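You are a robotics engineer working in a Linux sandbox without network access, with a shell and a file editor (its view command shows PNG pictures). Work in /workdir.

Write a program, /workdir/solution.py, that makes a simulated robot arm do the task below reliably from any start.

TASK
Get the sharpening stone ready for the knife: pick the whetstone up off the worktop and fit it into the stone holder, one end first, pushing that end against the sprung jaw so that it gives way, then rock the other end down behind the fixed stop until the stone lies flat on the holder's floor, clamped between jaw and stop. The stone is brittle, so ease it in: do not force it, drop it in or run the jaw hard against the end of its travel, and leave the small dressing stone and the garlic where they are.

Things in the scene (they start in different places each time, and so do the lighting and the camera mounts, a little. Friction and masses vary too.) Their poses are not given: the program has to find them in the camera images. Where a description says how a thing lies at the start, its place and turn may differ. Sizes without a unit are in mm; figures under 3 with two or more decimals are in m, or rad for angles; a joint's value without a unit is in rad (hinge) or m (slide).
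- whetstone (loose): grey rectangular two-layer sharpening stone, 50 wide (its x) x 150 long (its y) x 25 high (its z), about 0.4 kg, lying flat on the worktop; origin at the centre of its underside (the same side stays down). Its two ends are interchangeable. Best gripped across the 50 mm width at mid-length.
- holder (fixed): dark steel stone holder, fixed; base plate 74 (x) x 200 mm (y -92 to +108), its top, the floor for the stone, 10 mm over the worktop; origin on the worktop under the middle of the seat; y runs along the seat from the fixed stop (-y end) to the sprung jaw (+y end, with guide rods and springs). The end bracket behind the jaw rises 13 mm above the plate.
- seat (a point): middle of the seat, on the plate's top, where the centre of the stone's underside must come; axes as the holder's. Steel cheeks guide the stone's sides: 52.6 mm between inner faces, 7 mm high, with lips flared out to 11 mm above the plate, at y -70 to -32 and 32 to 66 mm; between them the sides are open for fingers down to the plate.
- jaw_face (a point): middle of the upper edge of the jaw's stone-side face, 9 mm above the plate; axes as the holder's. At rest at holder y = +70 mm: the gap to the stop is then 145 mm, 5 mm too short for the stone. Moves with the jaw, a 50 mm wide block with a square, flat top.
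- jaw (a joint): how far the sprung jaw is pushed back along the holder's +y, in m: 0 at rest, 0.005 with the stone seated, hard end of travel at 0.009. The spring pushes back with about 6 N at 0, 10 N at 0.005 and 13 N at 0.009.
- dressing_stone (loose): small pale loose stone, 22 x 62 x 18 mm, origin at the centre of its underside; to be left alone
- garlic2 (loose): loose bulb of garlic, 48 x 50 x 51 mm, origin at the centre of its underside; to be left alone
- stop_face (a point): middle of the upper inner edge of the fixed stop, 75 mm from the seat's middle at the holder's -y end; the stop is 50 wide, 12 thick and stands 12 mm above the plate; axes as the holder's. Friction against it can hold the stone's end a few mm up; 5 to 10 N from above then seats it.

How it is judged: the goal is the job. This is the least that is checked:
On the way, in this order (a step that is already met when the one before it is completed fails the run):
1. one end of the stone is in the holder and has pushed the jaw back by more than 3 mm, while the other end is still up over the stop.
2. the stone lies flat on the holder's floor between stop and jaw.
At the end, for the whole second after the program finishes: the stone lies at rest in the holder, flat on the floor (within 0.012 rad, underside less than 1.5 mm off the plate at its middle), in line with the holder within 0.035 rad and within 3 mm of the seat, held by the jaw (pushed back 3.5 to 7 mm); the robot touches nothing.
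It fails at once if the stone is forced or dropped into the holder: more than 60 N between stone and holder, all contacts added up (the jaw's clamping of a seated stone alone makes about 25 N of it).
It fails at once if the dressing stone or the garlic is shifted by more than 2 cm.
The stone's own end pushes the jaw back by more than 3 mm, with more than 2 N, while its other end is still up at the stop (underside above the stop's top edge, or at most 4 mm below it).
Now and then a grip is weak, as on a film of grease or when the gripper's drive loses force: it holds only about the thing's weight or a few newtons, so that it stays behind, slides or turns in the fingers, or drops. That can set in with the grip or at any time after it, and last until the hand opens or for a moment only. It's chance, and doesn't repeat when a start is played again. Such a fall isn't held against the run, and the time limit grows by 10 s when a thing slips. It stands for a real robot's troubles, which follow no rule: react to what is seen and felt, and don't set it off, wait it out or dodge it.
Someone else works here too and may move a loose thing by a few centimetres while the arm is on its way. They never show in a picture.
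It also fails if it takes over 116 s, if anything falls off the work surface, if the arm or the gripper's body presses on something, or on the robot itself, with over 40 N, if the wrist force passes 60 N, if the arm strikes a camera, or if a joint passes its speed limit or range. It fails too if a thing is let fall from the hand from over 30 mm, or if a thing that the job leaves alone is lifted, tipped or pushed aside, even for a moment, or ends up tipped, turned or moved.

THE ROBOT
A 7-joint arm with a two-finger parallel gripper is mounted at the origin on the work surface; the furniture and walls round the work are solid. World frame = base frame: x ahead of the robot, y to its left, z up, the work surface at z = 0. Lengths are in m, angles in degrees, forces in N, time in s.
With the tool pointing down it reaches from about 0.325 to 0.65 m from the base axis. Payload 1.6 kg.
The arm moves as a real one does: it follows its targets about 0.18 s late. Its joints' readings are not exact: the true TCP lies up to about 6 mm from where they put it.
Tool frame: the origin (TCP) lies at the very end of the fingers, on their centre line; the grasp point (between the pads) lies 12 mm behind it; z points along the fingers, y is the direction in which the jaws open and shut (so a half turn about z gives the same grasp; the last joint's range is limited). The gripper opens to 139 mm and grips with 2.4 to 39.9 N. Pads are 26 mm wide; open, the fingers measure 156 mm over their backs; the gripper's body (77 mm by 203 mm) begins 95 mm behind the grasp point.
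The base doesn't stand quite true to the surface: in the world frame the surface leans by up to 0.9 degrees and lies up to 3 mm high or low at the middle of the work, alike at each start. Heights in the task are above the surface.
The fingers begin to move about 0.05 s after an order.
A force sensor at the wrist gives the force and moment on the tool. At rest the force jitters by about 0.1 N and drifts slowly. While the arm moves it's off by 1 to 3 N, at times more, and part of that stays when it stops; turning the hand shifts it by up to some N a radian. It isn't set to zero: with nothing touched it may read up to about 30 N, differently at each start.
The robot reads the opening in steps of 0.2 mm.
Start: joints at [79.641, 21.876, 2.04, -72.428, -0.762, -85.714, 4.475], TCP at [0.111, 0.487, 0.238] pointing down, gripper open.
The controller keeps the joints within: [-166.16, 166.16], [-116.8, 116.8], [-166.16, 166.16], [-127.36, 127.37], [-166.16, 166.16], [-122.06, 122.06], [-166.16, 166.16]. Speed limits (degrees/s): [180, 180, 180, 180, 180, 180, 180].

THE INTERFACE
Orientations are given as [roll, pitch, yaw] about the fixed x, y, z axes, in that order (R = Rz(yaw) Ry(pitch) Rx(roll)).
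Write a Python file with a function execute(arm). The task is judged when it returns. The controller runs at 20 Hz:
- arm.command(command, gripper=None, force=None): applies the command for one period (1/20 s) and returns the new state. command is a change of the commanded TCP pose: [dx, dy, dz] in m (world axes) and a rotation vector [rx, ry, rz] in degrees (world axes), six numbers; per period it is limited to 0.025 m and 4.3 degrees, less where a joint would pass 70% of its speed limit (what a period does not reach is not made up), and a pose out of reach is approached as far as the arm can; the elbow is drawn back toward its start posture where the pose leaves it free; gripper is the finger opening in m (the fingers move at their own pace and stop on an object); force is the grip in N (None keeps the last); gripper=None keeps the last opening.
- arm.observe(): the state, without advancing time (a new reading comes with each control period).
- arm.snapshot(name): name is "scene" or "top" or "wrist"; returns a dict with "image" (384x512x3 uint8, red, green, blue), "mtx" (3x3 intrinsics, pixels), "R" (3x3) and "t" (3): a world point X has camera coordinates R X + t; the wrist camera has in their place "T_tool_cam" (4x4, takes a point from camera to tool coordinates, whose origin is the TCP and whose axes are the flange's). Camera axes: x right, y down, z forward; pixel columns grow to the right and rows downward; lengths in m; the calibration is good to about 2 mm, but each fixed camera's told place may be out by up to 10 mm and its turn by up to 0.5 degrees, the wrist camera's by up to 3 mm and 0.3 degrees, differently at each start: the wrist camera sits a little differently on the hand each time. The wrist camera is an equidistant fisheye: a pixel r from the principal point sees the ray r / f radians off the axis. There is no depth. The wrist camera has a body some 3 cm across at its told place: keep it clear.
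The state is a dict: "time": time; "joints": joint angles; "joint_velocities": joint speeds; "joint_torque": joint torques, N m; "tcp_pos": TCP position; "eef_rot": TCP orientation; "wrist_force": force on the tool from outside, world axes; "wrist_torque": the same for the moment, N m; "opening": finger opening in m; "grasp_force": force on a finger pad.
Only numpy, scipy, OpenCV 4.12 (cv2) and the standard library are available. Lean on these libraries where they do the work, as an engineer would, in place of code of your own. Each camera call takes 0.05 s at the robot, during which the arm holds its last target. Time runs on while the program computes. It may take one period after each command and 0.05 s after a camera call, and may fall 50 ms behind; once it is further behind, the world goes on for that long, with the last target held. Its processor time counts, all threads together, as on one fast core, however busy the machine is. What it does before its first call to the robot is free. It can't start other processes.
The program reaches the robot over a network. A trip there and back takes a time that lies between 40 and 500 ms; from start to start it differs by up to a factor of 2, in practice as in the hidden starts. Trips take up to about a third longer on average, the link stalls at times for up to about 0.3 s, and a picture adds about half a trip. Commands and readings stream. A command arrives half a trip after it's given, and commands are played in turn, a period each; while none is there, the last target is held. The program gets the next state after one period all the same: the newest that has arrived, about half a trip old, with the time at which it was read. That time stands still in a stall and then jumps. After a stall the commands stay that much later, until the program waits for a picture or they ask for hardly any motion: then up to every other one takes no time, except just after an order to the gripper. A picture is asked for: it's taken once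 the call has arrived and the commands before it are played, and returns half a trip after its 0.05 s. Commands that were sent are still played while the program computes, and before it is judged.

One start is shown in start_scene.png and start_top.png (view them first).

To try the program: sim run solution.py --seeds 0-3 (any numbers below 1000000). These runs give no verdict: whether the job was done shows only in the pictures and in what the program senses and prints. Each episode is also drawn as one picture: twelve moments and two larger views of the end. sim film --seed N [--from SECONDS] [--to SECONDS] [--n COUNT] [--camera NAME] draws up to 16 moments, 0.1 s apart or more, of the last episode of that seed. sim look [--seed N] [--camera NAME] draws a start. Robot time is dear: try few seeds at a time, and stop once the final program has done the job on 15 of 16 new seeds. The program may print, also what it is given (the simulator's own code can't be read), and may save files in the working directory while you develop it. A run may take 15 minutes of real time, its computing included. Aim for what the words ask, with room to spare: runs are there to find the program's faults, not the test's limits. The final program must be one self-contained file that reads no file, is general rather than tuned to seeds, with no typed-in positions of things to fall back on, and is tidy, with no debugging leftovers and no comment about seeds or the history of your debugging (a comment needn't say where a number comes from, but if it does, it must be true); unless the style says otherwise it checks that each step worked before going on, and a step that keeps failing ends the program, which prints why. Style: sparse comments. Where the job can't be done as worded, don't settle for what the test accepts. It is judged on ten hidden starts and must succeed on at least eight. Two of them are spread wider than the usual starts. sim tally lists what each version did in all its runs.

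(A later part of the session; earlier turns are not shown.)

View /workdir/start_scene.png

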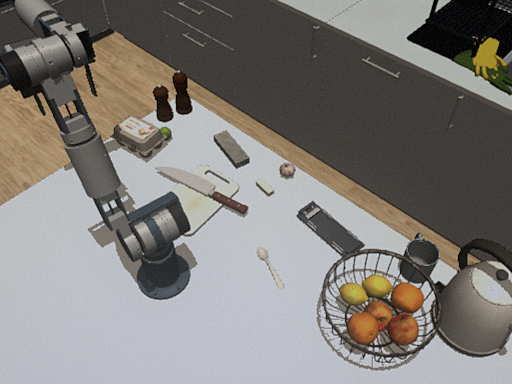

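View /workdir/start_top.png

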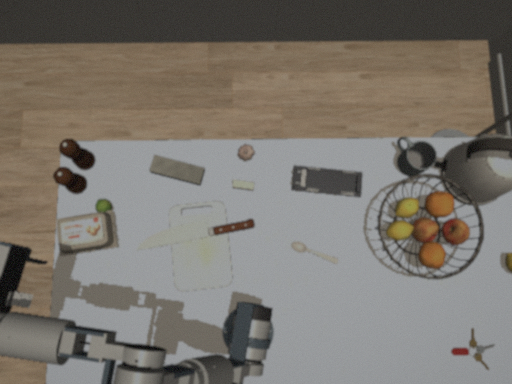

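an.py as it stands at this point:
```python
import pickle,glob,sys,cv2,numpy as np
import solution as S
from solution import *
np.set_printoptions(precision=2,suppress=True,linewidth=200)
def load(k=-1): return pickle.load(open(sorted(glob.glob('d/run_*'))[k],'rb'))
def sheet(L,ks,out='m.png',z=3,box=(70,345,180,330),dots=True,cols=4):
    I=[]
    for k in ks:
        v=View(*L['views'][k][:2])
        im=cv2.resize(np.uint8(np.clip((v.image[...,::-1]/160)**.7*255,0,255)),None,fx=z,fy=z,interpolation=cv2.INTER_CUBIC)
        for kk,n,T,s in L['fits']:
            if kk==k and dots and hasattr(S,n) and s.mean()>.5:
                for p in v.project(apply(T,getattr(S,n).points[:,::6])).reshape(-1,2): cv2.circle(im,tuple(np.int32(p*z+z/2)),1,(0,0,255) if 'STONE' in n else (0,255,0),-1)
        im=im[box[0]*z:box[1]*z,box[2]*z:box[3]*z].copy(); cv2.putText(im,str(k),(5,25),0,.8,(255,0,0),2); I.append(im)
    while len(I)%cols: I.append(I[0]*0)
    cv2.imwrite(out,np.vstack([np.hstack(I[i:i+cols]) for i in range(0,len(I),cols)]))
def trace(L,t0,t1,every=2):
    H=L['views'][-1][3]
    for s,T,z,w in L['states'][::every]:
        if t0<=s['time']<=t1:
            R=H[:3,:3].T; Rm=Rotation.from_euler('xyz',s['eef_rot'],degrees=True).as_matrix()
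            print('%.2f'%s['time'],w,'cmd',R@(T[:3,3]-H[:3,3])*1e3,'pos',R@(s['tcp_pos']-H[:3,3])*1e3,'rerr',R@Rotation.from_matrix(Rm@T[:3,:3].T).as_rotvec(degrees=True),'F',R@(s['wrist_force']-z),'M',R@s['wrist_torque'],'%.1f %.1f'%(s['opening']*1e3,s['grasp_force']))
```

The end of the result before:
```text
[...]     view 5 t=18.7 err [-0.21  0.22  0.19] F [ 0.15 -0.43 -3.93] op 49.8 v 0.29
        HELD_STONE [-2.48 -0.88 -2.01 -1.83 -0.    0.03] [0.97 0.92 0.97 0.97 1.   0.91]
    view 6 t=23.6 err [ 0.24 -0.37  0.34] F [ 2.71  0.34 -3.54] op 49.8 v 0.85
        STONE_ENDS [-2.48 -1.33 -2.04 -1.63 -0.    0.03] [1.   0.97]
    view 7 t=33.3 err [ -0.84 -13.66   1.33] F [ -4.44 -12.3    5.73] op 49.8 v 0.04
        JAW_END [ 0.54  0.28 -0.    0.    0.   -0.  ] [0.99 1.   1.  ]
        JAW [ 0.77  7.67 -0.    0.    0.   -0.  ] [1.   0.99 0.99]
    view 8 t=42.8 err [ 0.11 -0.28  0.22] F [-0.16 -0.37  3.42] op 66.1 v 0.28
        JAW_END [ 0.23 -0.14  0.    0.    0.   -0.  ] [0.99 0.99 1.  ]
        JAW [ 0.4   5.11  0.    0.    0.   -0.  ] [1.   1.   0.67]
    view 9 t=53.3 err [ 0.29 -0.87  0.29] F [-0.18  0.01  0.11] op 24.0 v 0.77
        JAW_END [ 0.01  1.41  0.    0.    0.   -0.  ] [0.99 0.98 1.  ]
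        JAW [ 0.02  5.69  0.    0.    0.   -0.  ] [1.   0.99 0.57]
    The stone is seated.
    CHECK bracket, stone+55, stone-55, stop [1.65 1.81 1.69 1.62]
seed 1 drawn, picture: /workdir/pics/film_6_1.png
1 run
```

```bash
cd /workdir; cat >> an.py <<'E'
def trace2(L,t0,t1,every=4):
    H=L['views'][-1][3]
    for s,T,z,w in L['states'][::every]:
        if t0<=s['time']<=t1:
            g=[v[4] for v in L['views'] if v[2]['time']<=s['time']+8][-1]
            P=frame(s['tcp_pos'],Rotation.from_euler('xyz',s['eef_rot'],degrees=True).as_rotvec())
            A=relative(H,P@g); C=relative(H,T@g)
            print('%.1f'%s['time'],w[0][:6],w[1],'cmd',(apply(C,NOSE)*1e3).round(1),'nose',(apply(A,NOSE)*1e3).round(1),'heel',(apply(A,[0,-.075,0])*1e3).round(1)[1:],'rot',np.degrees(offsets(A)[3:]).round(1),'F',(H[:3,:3].T@(s['wrist_force']-z)).round(1),'%.1f'%(s['grasp_force']))
E
python3 -c "
from an import *
L=load(); sheet(L,[1,2,4,5,6,7,8,9],box=(50,345,180,330)); trace2(L,23.5,53,5)"
```

View /workdir/m.png

```text
23.7 lower_ 465 cmd [-0.  66.  35.5] nose [ 0.2 65.9 35.8] heel [-83.8  48.2] rot [-8. -0. -0.] F [ 2.6  0.6 -3.8] 39.9
24.0 lower_ 466 cmd [ 0.  66.1 33.9] nose [ 0.  66.1 35.8] heel [-83.7  48.2] rot [-8. -0. -0.] F [ 0.1 -0.  -0.2] 39.9
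24.2 lower_ 466 cmd [ 0.  66.3 27.4] nose [ 0.1 66.  35.8] heel [-83.7  48.2] rot [-8. -0. -0.] F [-0.   0.1  0.1] 39.9
24.5 lower_ 466 cmd [ 0.  66.4 22.4] nose [ 0.1 66.1 35.3] heel [-83.6  47.7] rot [-8. -0. -0.] F [-0.1 -0.   0.2] 39.9
24.7 lower_ 467 cmd [-0.  66.5 21.6] nose [ 0.9 66.8 31.2] heel [-82.9  43.7] rot [-8.  -0.1 -0. ] F [-0.1  0.4  0.1] 39.9
25.0 lower_ 467 cmd [-0.  66.5 20.9] nose [ 0.7 67.  24.7] heel [-82.7  37.4] rot [-8.1 -0.1 -0. ] F [ 0.1 -0.1 -0.4] 39.9
25.2 lower_ 467 cmd [-0.  66.5 20.1] nose [ 0.2 66.6 22.4] heel [-83.1  35.3] rot [-8.2 -0.   0. ] F [0.1 0.2 0.1] 39.9
25.5 lower_ 467 cmd [-0.  66.1 19.9] nose [-0.3 65.8 21.7] heel [-83.9  34. ] rot [-7.9  0.  -0. ] F [0.1 0.2 0.1] 39.9
25.7 lower_ 467 cmd [-0.  66.1 19.1] nose [-0.3 65.4 20.7] heel [-84.3  33.1] rot [-8.   0.  -0.1] F [ 0.6  0.2 -0.1] 39.9
26.0 lower_ 467 cmd [-0.  66.1 18.4] nose [-0.3 65.8 20.2] heel [-83.9  32.6] rot [-7.9  0.  -0. ] F [0.3 0.1 0. ] 39.9
26.2 lower_ 467 cmd [-0.  66.1 17.7] nose [-0.3 66.1 19.6] heel [-83.6  31.8] rot [-7.9  0.   0. ] F [-0.  0. -0.] 39.9
26.5 lower_ 467 cmd [-0.  66.1 16.9] nose [-0.1 66.2 19. ] heel [-83.6  31.2] rot [-7.9 -0.   0. ] F [ 0.   0.2 -0. ] 39.9
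26.7 lower_ 467 cmd [-0.  66.1 16.3] nose [-0.1 66.2 18.7] heel [-83.5  30.8] rot [-7.9 -0.1  0.4] F [-0.1 -0.2  1.8] 39.9
27.0 lower_ 475 cmd [-0.  66.1 16.8] nose [ 0.3 66.3 18.3] heel [-83.4  30.4] rot [-7.9 -0.1  0.2] F [-0.6 -0.6  4.6] 39.9
27.2 lower_ 475 cmd [-0.  66.  18.9] nose [ 0.3 66.2 17.9] heel [-83.5  30.1] rot [-7.9 -0.1  0. ] F [-0.7 -0.9  7.6] 39.9
27.5 steer 444 cmd [-0.  67.2 19.3] nose [ 0.3 65.9 17.1] heel [-83.9  29.4] rot [-7.9 -0.  -0. ] F [-0.8 -1.   7.7] 39.9
27.7 steer 444 cmd [-0.1 69.2 19.6] nose [ 0.3 66.1 17.6] heel [-83.7  29.9] rot [-7.9 -0.1 -0. ] F [-0.4 -0.8  4.1] 39.9
28.0 steer 444 cmd [-0.1 71.2 19.7] nose [-0.2 66.7 18.2] heel [-83.1  30.6] rot [-8.   0.  -0.3] F [ 0.1 -0.1 -0.1] 39.9
28.2 steer 444 cmd [-0.1 73.2 19.8] nose [-0.3 68.2 19.2] heel [-81.5  31.7] rot [-8.   0.  -0.1] F [ 0.3 -0.4 -0.2] 39.9
28.5 steer 444 cmd [-0.  75.2 19.8] nose [-0.3 68.3 19.5] heel [-81.3  32.4] rot [-8.2  0.1 -0.1] F [ 0.6 -1.7 -0.9] 39.9
28.7 steer 444 cmd [ 0.  77.2 19.8] nose [-0.3 68.4 19.6] heel [-81.2  32.9] rot [-8.3  0.1 -0.1] F [-0.3 -3.8 -0.5] 39.9
29.0 steer 444 cmd [ 0.1 79.2 19.7] nose [-0.2 68.5 19.5] heel [-81.1  33.4] rot [-8.6  0.1  0.2] F [-1.3 -6.5  0.9] 39.9
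29.2 steer 444 cmd [ 0.1 81.2 19.7] nose [-0.2 69.5 19.4] heel [-80.1  33.6] rot [-8.6  0.1  0.2] F [-1.9 -7.   1.3] 39.9
29.5 steer 444 cmd [ 0.1 83.  19.7] nose [-0.2 70.5 19.4] heel [-79.1  33.8] rot [-8.7  0.2  0.2] F [-2.2 -7.9  2. ] 39.9
29.7 steer 444 cmd [ 0.1 84.5 19.6] nose [-0.1 71.4 19.3] heel [-78.1  34. ] rot [-8.8  0.2  0.1] F [-2.2 -8.7  2.8] 39.9
30.0 steer 444 cmd [ 0.2 85.7 19.6] nose [-0.1 72.3 19.3] heel [-77.2  34.2] rot [-8.9  0.2  0.1] F [-2.5 -9.4  3.4] 39.9
30.2 steer 444 cmd [ 0.2 86.7 19.6] nose [-0.1 73.  19.3] heel [-76.4  34.3] rot [-9.   0.3  0.1] F [ -2.9 -10.    3.6] 39.9
30.5 steer 444 cmd [ 0.2 87.5 19.6] nose [-0.1 73.7 19.2] heel [-75.7  34.5] rot [-9.1  0.3  0.1] F [ -2.8 -10.4   4.3] 39.9
30.7 steer 444 cmd [ 0.2 88.2 19.6] nose [-0.1 74.2 19.2] heel [-75.2  34.6] rot [-9.1  0.3  0.1] F [ -3.  -10.7   4.5] 39.9
31.0 steer 444 cmd [ 0.2 88.7 19.6] nose [-0.1 74.7 19.2] heel [-74.8  34.7] rot [-9.2  0.3  0.1] F [ -3.1 -11.2   4.7] 39.9
31.2 steer 444 cmd [ 0.2 89.1 19.6] nose [-0.  75.  19.2] heel [-74.4  34.7] rot [-9.2  0.3  0.1] F [ -3.3 -11.4   4.9] 39.9
31.5 steer 444 cmd [ 0.2 89.4 19.6] nose [-0.  75.3 19.2] heel [-74.1  34.8] rot [-9.2  0.3  0.1] F [ -3.4 -11.8   5.1] 39.9
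31.7 steer 444 cmd [ 0.2 89.7 19.6] nose [-0.  75.5 19.2] heel [-73.9  34.9] rot [-9.2  0.3  0.1] F [ -3.5 -11.9   5.1] 39.9
32.0 steer 444 cmd [ 0.2 89.9 19.6] nose [-0.  75.7 19.2] heel [-73.7  34.9] rot [-9.3  0.3  0.1] F [ -3.7 -12.    5.4] 39.9
32.2 push_j 481 cmd [ 0.2 90.  19.6] nose [-0.  75.8 19.1] heel [-73.6  34.9] rot [-9.3  0.3  0.1] F [ -3.8 -12.3   5.4] 39.9
32.5 push_j 481 cmd [ 0.2 90.  19.6] nose [-0.  75.9 19.1] heel [-73.5  35. ] rot [-9.3  0.3  0. ] F [ -3.8 -12.3   5.6] 39.9
33.4 steer 444 cmd [ 0.2 89.9 19.6] nose [-0.  76.  19.1] heel [-73.4  35. ] rot [-9.3  0.4  0. ] F [ -3.9 -12.4   5.5] 39.9
33.7 steer 444 cmd [ 0.2 89.7 19.6] nose [-0.  76.  19.1] heel [-73.4  35. ] rot [-9.3  0.4  0. ] F [ -3.9 -12.4   5.6] 39.9
33.9 steer 444 cmd [ 0.2 89.6 19.6] nose [-0.  76.  19.1] heel [-73.4  35. ] rot [-9.3  0.4  0. ] F [ -3.8 -12.4   5.4] 39.9
34.2 steer 444 cmd [ 0.2 89.4 19.6] nose [-0.  76.8 19.1] heel [-72.7  34.5] rot [-9.1  0.3  0.1] F [ -3.8 -13.    5.4] 39.9
34.4 steer 444 cmd [ 0.2 89.  19.7] nose [ 0.3 77.  18.3] heel [-72.6  32.3] rot [-8.6  0.4  0.2] F [ -4.5 -12.6   6.7] 39.9
34.7 steer 444 cmd [ 0.2 88.5 19.8] nose [ 0.2 76.9 18.1] heel [-72.9  29.9] rot [-7.8  0.4  0.1] F [ -4.9 -12.7   7.9] 39.9
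34.9 steer 444 cmd [ 0.2 88.2 20. ] nose [ 0.3 76.7 17.8] heel [-73.2  26.8] rot [-6.7  0.4  0.1] F [ -4.2 -12.4   7. ] 39.9
35.2 steer 444 cmd [ 0.1 87.8 20.2] nose [ 0.2 76.6 17.8] heel [-73.5  23.8] rot [-5.5  0.4  0.2] F [ -4.4 -12.3   7.1] 39.9
35.4 steer 444 cmd [ 0.1 87.5 20.4] nose [ 0.2 76.4 17.6] heel [-73.9  20.4] rot [-4.3  0.4  0.1] F [ -3.8 -11.9   6.3] 39.9
35.7 steer 444 cmd [ 0.  87.3 20.6] nose [ 0.2 76.2 17.6] heel [-74.   17.6] rot [-3.3  0.4  0.1] F [ -4.1 -11.9   5.7] 39.9
35.9 rock_d 494 cmd [ 0.  87.1 20.7] nose [ 0.2 76.  17.5] heel [-74.2  15.1] rot [-2.3  0.4  0.1] F [ -3.8 -11.6   5.2] 39.9
36.2 rock_d 494 cmd [ 0.  87.1 20.7] nose [ 0.1 75.9 17.5] heel [-74.2  13.2] rot [-1.6  0.4  0.1] F [ -3.5 -11.5   4.4] 39.9
36.4 rock_d 495 cmd [ 0.  86.3 20.6] nose [ 0.1 75.9 17.7] heel [-74.2  12.6] rot [-1.3  0.4  0.1] F [ -3.2 -11.3   4.5] 39.9
36.7 rock_d 495 cmd [ 0.  84.3 20.4] nose [ 0.1 76.  17.8] heel [-74.2  12.6] rot [-1.3  0.4  0.1] F [ -2.9 -12.    4.8] 39.9
36.9 rock_d 495 cmd [ 0.  81.5 20.1] nose [ 0.1 76.  17.8] heel [-74.2  12.5] rot [-1.2  0.4  0.1] F [ -3.  -11.7   5.3] 39.9
37.2 rock_d 495 cmd [ 0.  78.6 19.8] nose [ 0.1 75.8 18. ] heel [-74.3  12.4] rot [-1.1  0.3  0.2] F [ -2.5 -10.5   5.2] 39.9
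37.4 rock_d 495 cmd [ 0.  75.9 19.5] nose [ 0.1 74.8 18.1] heel [-75.3  12.2] rot [-1.   0.3  0.2] F [-2.3 -9.   5.7] 39.9
37.7 rock_d 495 cmd [ 0.  74.1 19.3] nose [ 0.1 73.8 18.3] heel [-76.3  12. ] rot [-0.8  0.2  0.2] F [-2.3 -7.7  6.1] 39.9
37.9 rock_d 496 cmd [ 0.  73.6 19.2] nose [ 0.1 73.8 18.6] heel [-76.3  11.7] rot [-0.6  0.1  0.2] F [-2.2 -5.1  6.4] 39.9
38.2 rock_d 496 cmd [ 0.  73.6 19.2] nose [ 0.  73.9 19. ] heel [-76.1  11.3] rot [-0.3  0.   0.3] F [-2.3 -4.4  7.2] 39.9
38.4 rock_d 497 cmd [-0.  73.6 18.8] nose [ 0.1 74.  19.4] heel [-76.  11.] rot [-0.  -0.1  0.2] F [-1.7 -3.2  5.6] 39.9
38.7 rock_d 497 cmd [-0.  73.6 18.5] nose [ 0.1 74.  19.5] heel [-76.   10.9] rot [ 0.  -0.1  0.2] F [-1.3 -3.1  5. ] 39.9
38.9 rock_d 497 cmd [-0.  73.6 18.2] nose [ 0.1 74.  19.5] heel [-76.   10.9] rot [ 0.  -0.1  0.1] F [-1.1 -3.9  6.1] 39.9
39.1 rock_d 497 cmd [-0.  73.6 17.9] nose [ 0.1 74.  19.5] heel [-76.   10.8] rot [ 0.1 -0.   0. ] F [-1.8 -3.1  7.5] 39.9
39.4 rock_d 497 cmd [-0.  73.6 17.7] nose [ 0.1 74.  19.5] heel [-76.   10.8] rot [ 0.1 -0.   0. ] F [-2.4 -3.4  9.3] 39.9
39.7 rock_d 497 cmd [-0.  73.6 17.5] nose [ 0.1 74.  19.5] heel [-76.   10.8] rot [ 0.1 -0.1  0. ] F [-2.6 -3.3 10. ] 39.9
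39.9 rock_d 499 cmd [-0.  73.6 17.7] nose [ 0.2 74.  19.6] heel [-76.   10.7] rot [ 0.1 -0.1  0. ] F [-2.6 -3.4 10. ] 39.9
40.2 rock_d 499 cmd [-0.  73.6 18.4] nose [ 0.2 74.  19.6] heel [-76.   10.7] rot [ 0.1 -0.1  0. ] F [-2.7 -3.3 10.5] 39.9
40.4 rock_d 501 cmd [-0.  73.6 18.4] nose [ 0.2 74.  19.6] heel [-76.   10.7] rot [ 0.1 -0.1  0. ] F [-2.7 -3.5 10.1] 39.9
40.7 rock_d 501 cmd [-0.  73.6 18.4] nose [ 0.3 74.1 19.6] heel [-75.9  10.7] rot [ 0.2 -0.1 -0.1] F [-3.3 -5.4  7.5] 5.7
40.9 rock_d 501 cmd [-0.  73.6 18.4] nose [ 1.1 77.7 20.1] heel [-72.3  10.3] rot [ 0.5 -0.3 -0.2] F [0.  0.2 4.3] 0.0
41.2 seat 507 cmd [-0.1 73.6 19.4] nose [ 0.  74.5 19.3] heel [-75.5  10.5] rot [ 0.1 -0.  -0.1] F [ 0.3 -0.   3.9] 0.0
41.4 seat 507 cmd [-1.9 73.8 38.5] nose [ 0.  73.5 18.7] heel [-76.4  10.1] rot [ 0.  -0.  -0.1] F [ 0.1 -0.2  4.1] 0.0
41.7 seat 508 cmd [-2.5 73.9 45.5] nose [-0.1 73.3 18.6] heel [-76.7  10.1] rot [-0.  0. -0.] F [-0.3  0.   3.7] 0.0
41.9 seat 508 cmd [-2.5 73.9 45.5] nose [-1.7 73.2 26.9] heel [-76.9  20.3] rot [-0.7  0.2  0. ] F [-0.4 -0.1  4.1] 0.0
42.9 seat 513 cmd [-2.5 75.2 45.4] nose [-2.3 73.5 45.7] heel [-76.7  41.4] rot [-1.6 -0.  -0. ] F [-0.2 -0.5  3.4] 0.0
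43.1 seat 513 cmd [ -2.5 103.1  43.6] nose [-2.2 73.6 45.8] heel [-76.6  41.4] rot [-1.6 -0.  -0. ] F [-0.4 -0.3  3.6] 0.0
43.4 seat 514 cmd [ -2.5 118.9  42.3] nose [-2.  73.8 46. ] heel [-76.4  41.6] rot [-1.6 -0.1 -0. ] F [-0.5 -0.6  3.7] 0.0
43.6 seat 514 cmd [ -2.5 118.9  38.1] nose [-1.2 92.9 46.5] heel [-57.3  41.7] rot [-1.4 -0.2 -0.1] F [ 0.2 -0.7  4.2] 0.0
43.9 seat 515 cmd [ -2.5 118.9  36.5] nose [ -3.2 118.9  43.7] heel [-31.2  38.6] rot [-1.3 -0.2  0.4] F [-0.7  1.   4. ] 0.0
44.1 seat 516 cmd [ -2.5 118.9  36.5] nose [ -3.4 118.9  40.4] heel [-31.3  36.2] rot [-1.6  0.1  0.1] F [-0.6 -0.6  4.1] 0.0
44.4 seat 517 cmd [ -2.5 118.9  36.1] nose [ -1.4 119.3  37.8] heel [-30.9  33.2] rot [-1.5 -0.1 -0. ] F [-0.4  0.8 -0.1] 0.0
44.6 seat 517 cmd [ -2.5 118.9  35.1] nose [ -2.  118.3  37. ] heel [-31.9  32.5] rot [-1.6 -0.  -0.1] F [-0.   0.5 -0.3] 0.0
44.9 seat 517 cmd [ -2.5 118.9  34.1] nose [ -2.  118.3  36.8] heel [-31.8  32.3] rot [-1.5 -0.  -0.1] F [ 0.2  0.  -0.2] 0.0
45.1 seat 517 cmd [ -2.5 118.9  33.1] nose [ -2.3 118.8  35.8] heel [-31.4  31.3] rot [-1.5 -0.  -0. ] F [ 0.1  0.1 -0. ] 0.0
45.4 seat 517 cmd [ -2.5 119.   32.1] nose [ -2.5 119.   34.8] heel [-31.2  30.3] rot [-1.5 -0.   0. ] F [ 0.1  0.3 -0. ] 0.0
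45.6 seat 517 cmd [ -2.5 119.   31.1] nose [ -2.5 119.   33.8] heel [-31.2  29.3] rot [-1.5 -0.   0. ] F [ 0.1  0.2 -0.2] 0.0
45.9 seat 517 cmd [ -2.5 119.   30.2] nose [ -2.5 119.   33.4] heel [-31.1  28.9] rot [-1.5 -0.   0. ] F [-0.7 -0.2  3.4] 1.7
46.1 seat 517 cmd [ -2.5 119.   29.7] nose [ -2.6 119.1  33.3] heel [-31.1  28.9] rot [-1.5 -0.1  0.1] F [-2.1 -0.9  8.3] 4.2
46.4 seat 519 cmd [ -2.5 119.   29.6] nose [ -2.4 119.1  33.3] heel [-31.1  28.8] rot [-1.5 -0.1  0.1] F [-2.5 -1.4 11.4] 5.7
46.6 seat 521 cmd [ -2.5 119.   30.1] nose [ -2.4 119.1  33.3] heel [-31.1  28.8] rot [-1.5 -0.1  0.1] F [-3.  -1.8 13.9] 6.8
46.9 seat 521 cmd [ -2.5 118.9  40.5] nose [ -2.4 119.1  33.3] heel [-31.1  28.8] rot [-1.5 -0.1  0.2] F [-3.2 -2.2 14.4] 7.3
47.1 seat 513 cmd [ -2.5 112.2  42.5] nose [ -2.4 119.1  33.3] heel [-31.1  28.8] rot [-1.5 -0.1  0.2] F [-3.5 -1.9 14.7] 7.3
47.4 seat 513 cmd [-2.5 81.4 42.5] nose [ -2.8 118.8  33.6] heel [-31.4  29.3] rot [-1.6 -0.   0.1] F [ 0.7 -0.4 -0.1] 0.0
47.6 seat 513 cmd [-2.5 45.9 42.5] nose [ -3.2 118.5  40.7] heel [-31.6  36.2] rot [-1.5 -0.   0.2] F [-0.2  0.2 -0.2] 0.0
47.9 seat 513 cmd [-2.5 28.9 42.5] nose [-3.2 97.2 42.9] heel [-53.   38.2] rot [-1.5 -0.1  0.4] F [-0.1  0.4  0. ] 0.0
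48.1 seat 514 cmd [-2.5 28.9 39.5] nose [-2.4 58.3 42.9] heel [-91.8  38.6] rot [-1.6  0.1 -0. ] F [ 0.2 -0.2 -0.2] 0.0
48.4 seat 514 cmd [-2.5 28.9 36.5] nose [-2.  32.8 42.9] heel [-117.4   38.6] rot [-1.6  0.  -0.1] F [-0.2  0.1 -0.2] 0.0
48.6 seat 515 cmd [-2.5 28.9 36.5] nose [-2.4 29.5 42. ] heel [-120.7   37.4] rot [-1.5 -0.1  0. ] F [-0.1  0.1 -0.3] 0.0
48.9 seat 516 cmd [-2.5 28.9 36.5] nose [-2.2 29.5 39.4] heel [-120.6   34.7] rot [-1.4 -0.2  0.1] F [0.1 0.2 0. ] 0.0
49.1 seat 517 cmd [-2.5 28.9 35.5] nose [-2.5 29.2 37.3] heel [-120.9   32.8] rot [-1.5 -0.1  0.1] F [ 0.  -0.3  0.2] 0.0
49.4 seat 517 cmd [-2.5 28.9 34.5] nose [-2.4 29.  36.9] heel [-121.2   32.4] rot [-1.5 -0.   0. ] F [ 0.1 -0.   0.1] 0.0
49.6 seat 517 cmd [-2.5 28.9 33.6] nose [-2.5 28.9 36.2] heel [-121.3   31.7] rot [-1.5 -0.   0. ] F [-0.1 -0.2  0.2] 0.0
49.9 seat 517 cmd [-2.5 29.  32.6] nose [-2.4 28.9 35.3] heel [-121.3   30.8] rot [-1.5 -0.   0. ] F [ 0.1 -0.3  0.5] 0.0
50.1 seat 517 cmd [-2.5 29.  31.6] nose [-2.4 28.9 34.2] heel [-121.3   29.8] rot [-1.5 -0.   0. ] F [-0.2 -0.4  0.1] 0.0
50.4 seat 517 cmd [-2.5 29.  30.6] nose [-2.4 28.9 33.3] heel [-121.3   28.9] rot [-1.5 -0.   0. ] F [-0.3 -0.2  1.5] 0.5
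50.6 seat 517 cmd [-2.5 29.  29.9] nose [-2.4 28.9 33.3] heel [-121.3   28.8] rot [-1.5 -0.   0.1] F [-1.5 -0.7  6.8] 3.3
50.9 seat 519 cmd [-2.5 29.  29.7] nose [-2.5 28.9 33.2] heel [-121.3   28.8] rot [-1.6 -0.1  0.1] F [-2.5 -1.1 11.3] 5.4
51.1 seat 519 cmd [-2.5 29.  29.7] nose [-2.5 28.9 33.1] heel [-121.3   28.8] rot [-1.6 -0.1  0.1] F [-3.1 -1.4 14.2] 7.0
51.4 seat 521 cmd [-2.5 28.9 38.5] nose [-2.5 28.9 33.1] heel [-121.3   28.8] rot [-1.6 -0.1  0.2] F [-3.5 -1.5 15.5] 7.6
51.6 seat 522 cmd [-2.5 32.8 44.5] nose [-2.5 28.9 33.1] heel [-121.3   28.8] rot [-1.6 -0.1  0.2] F [-3.5 -1.5 15.7] 7.7
51.9 seat 522 cmd [-2.5 60.4 58.6] nose [-2.3 28.8 33.3] heel [-121.3   28.9] rot [-1.6 -0.1 -0. ] F [0.3 0.2 2.3] 0.9
52.1 seat 523 cmd [-2.5 73.9 65.5] nose [-3.4 27.9 39.9] heel [-122.2   35.8] rot [-1.7  0.2 -0.1] F [-0.2 -0.1 -0.1] 0.0
52.4 seat 523 cmd [-2.5 73.9 65.5] nose [-2.2 48.  52.4] heel [-102.2   48. ] rot [-1.6  0.  -0.1] F [0.1 0.1 0.4] 0.0
```

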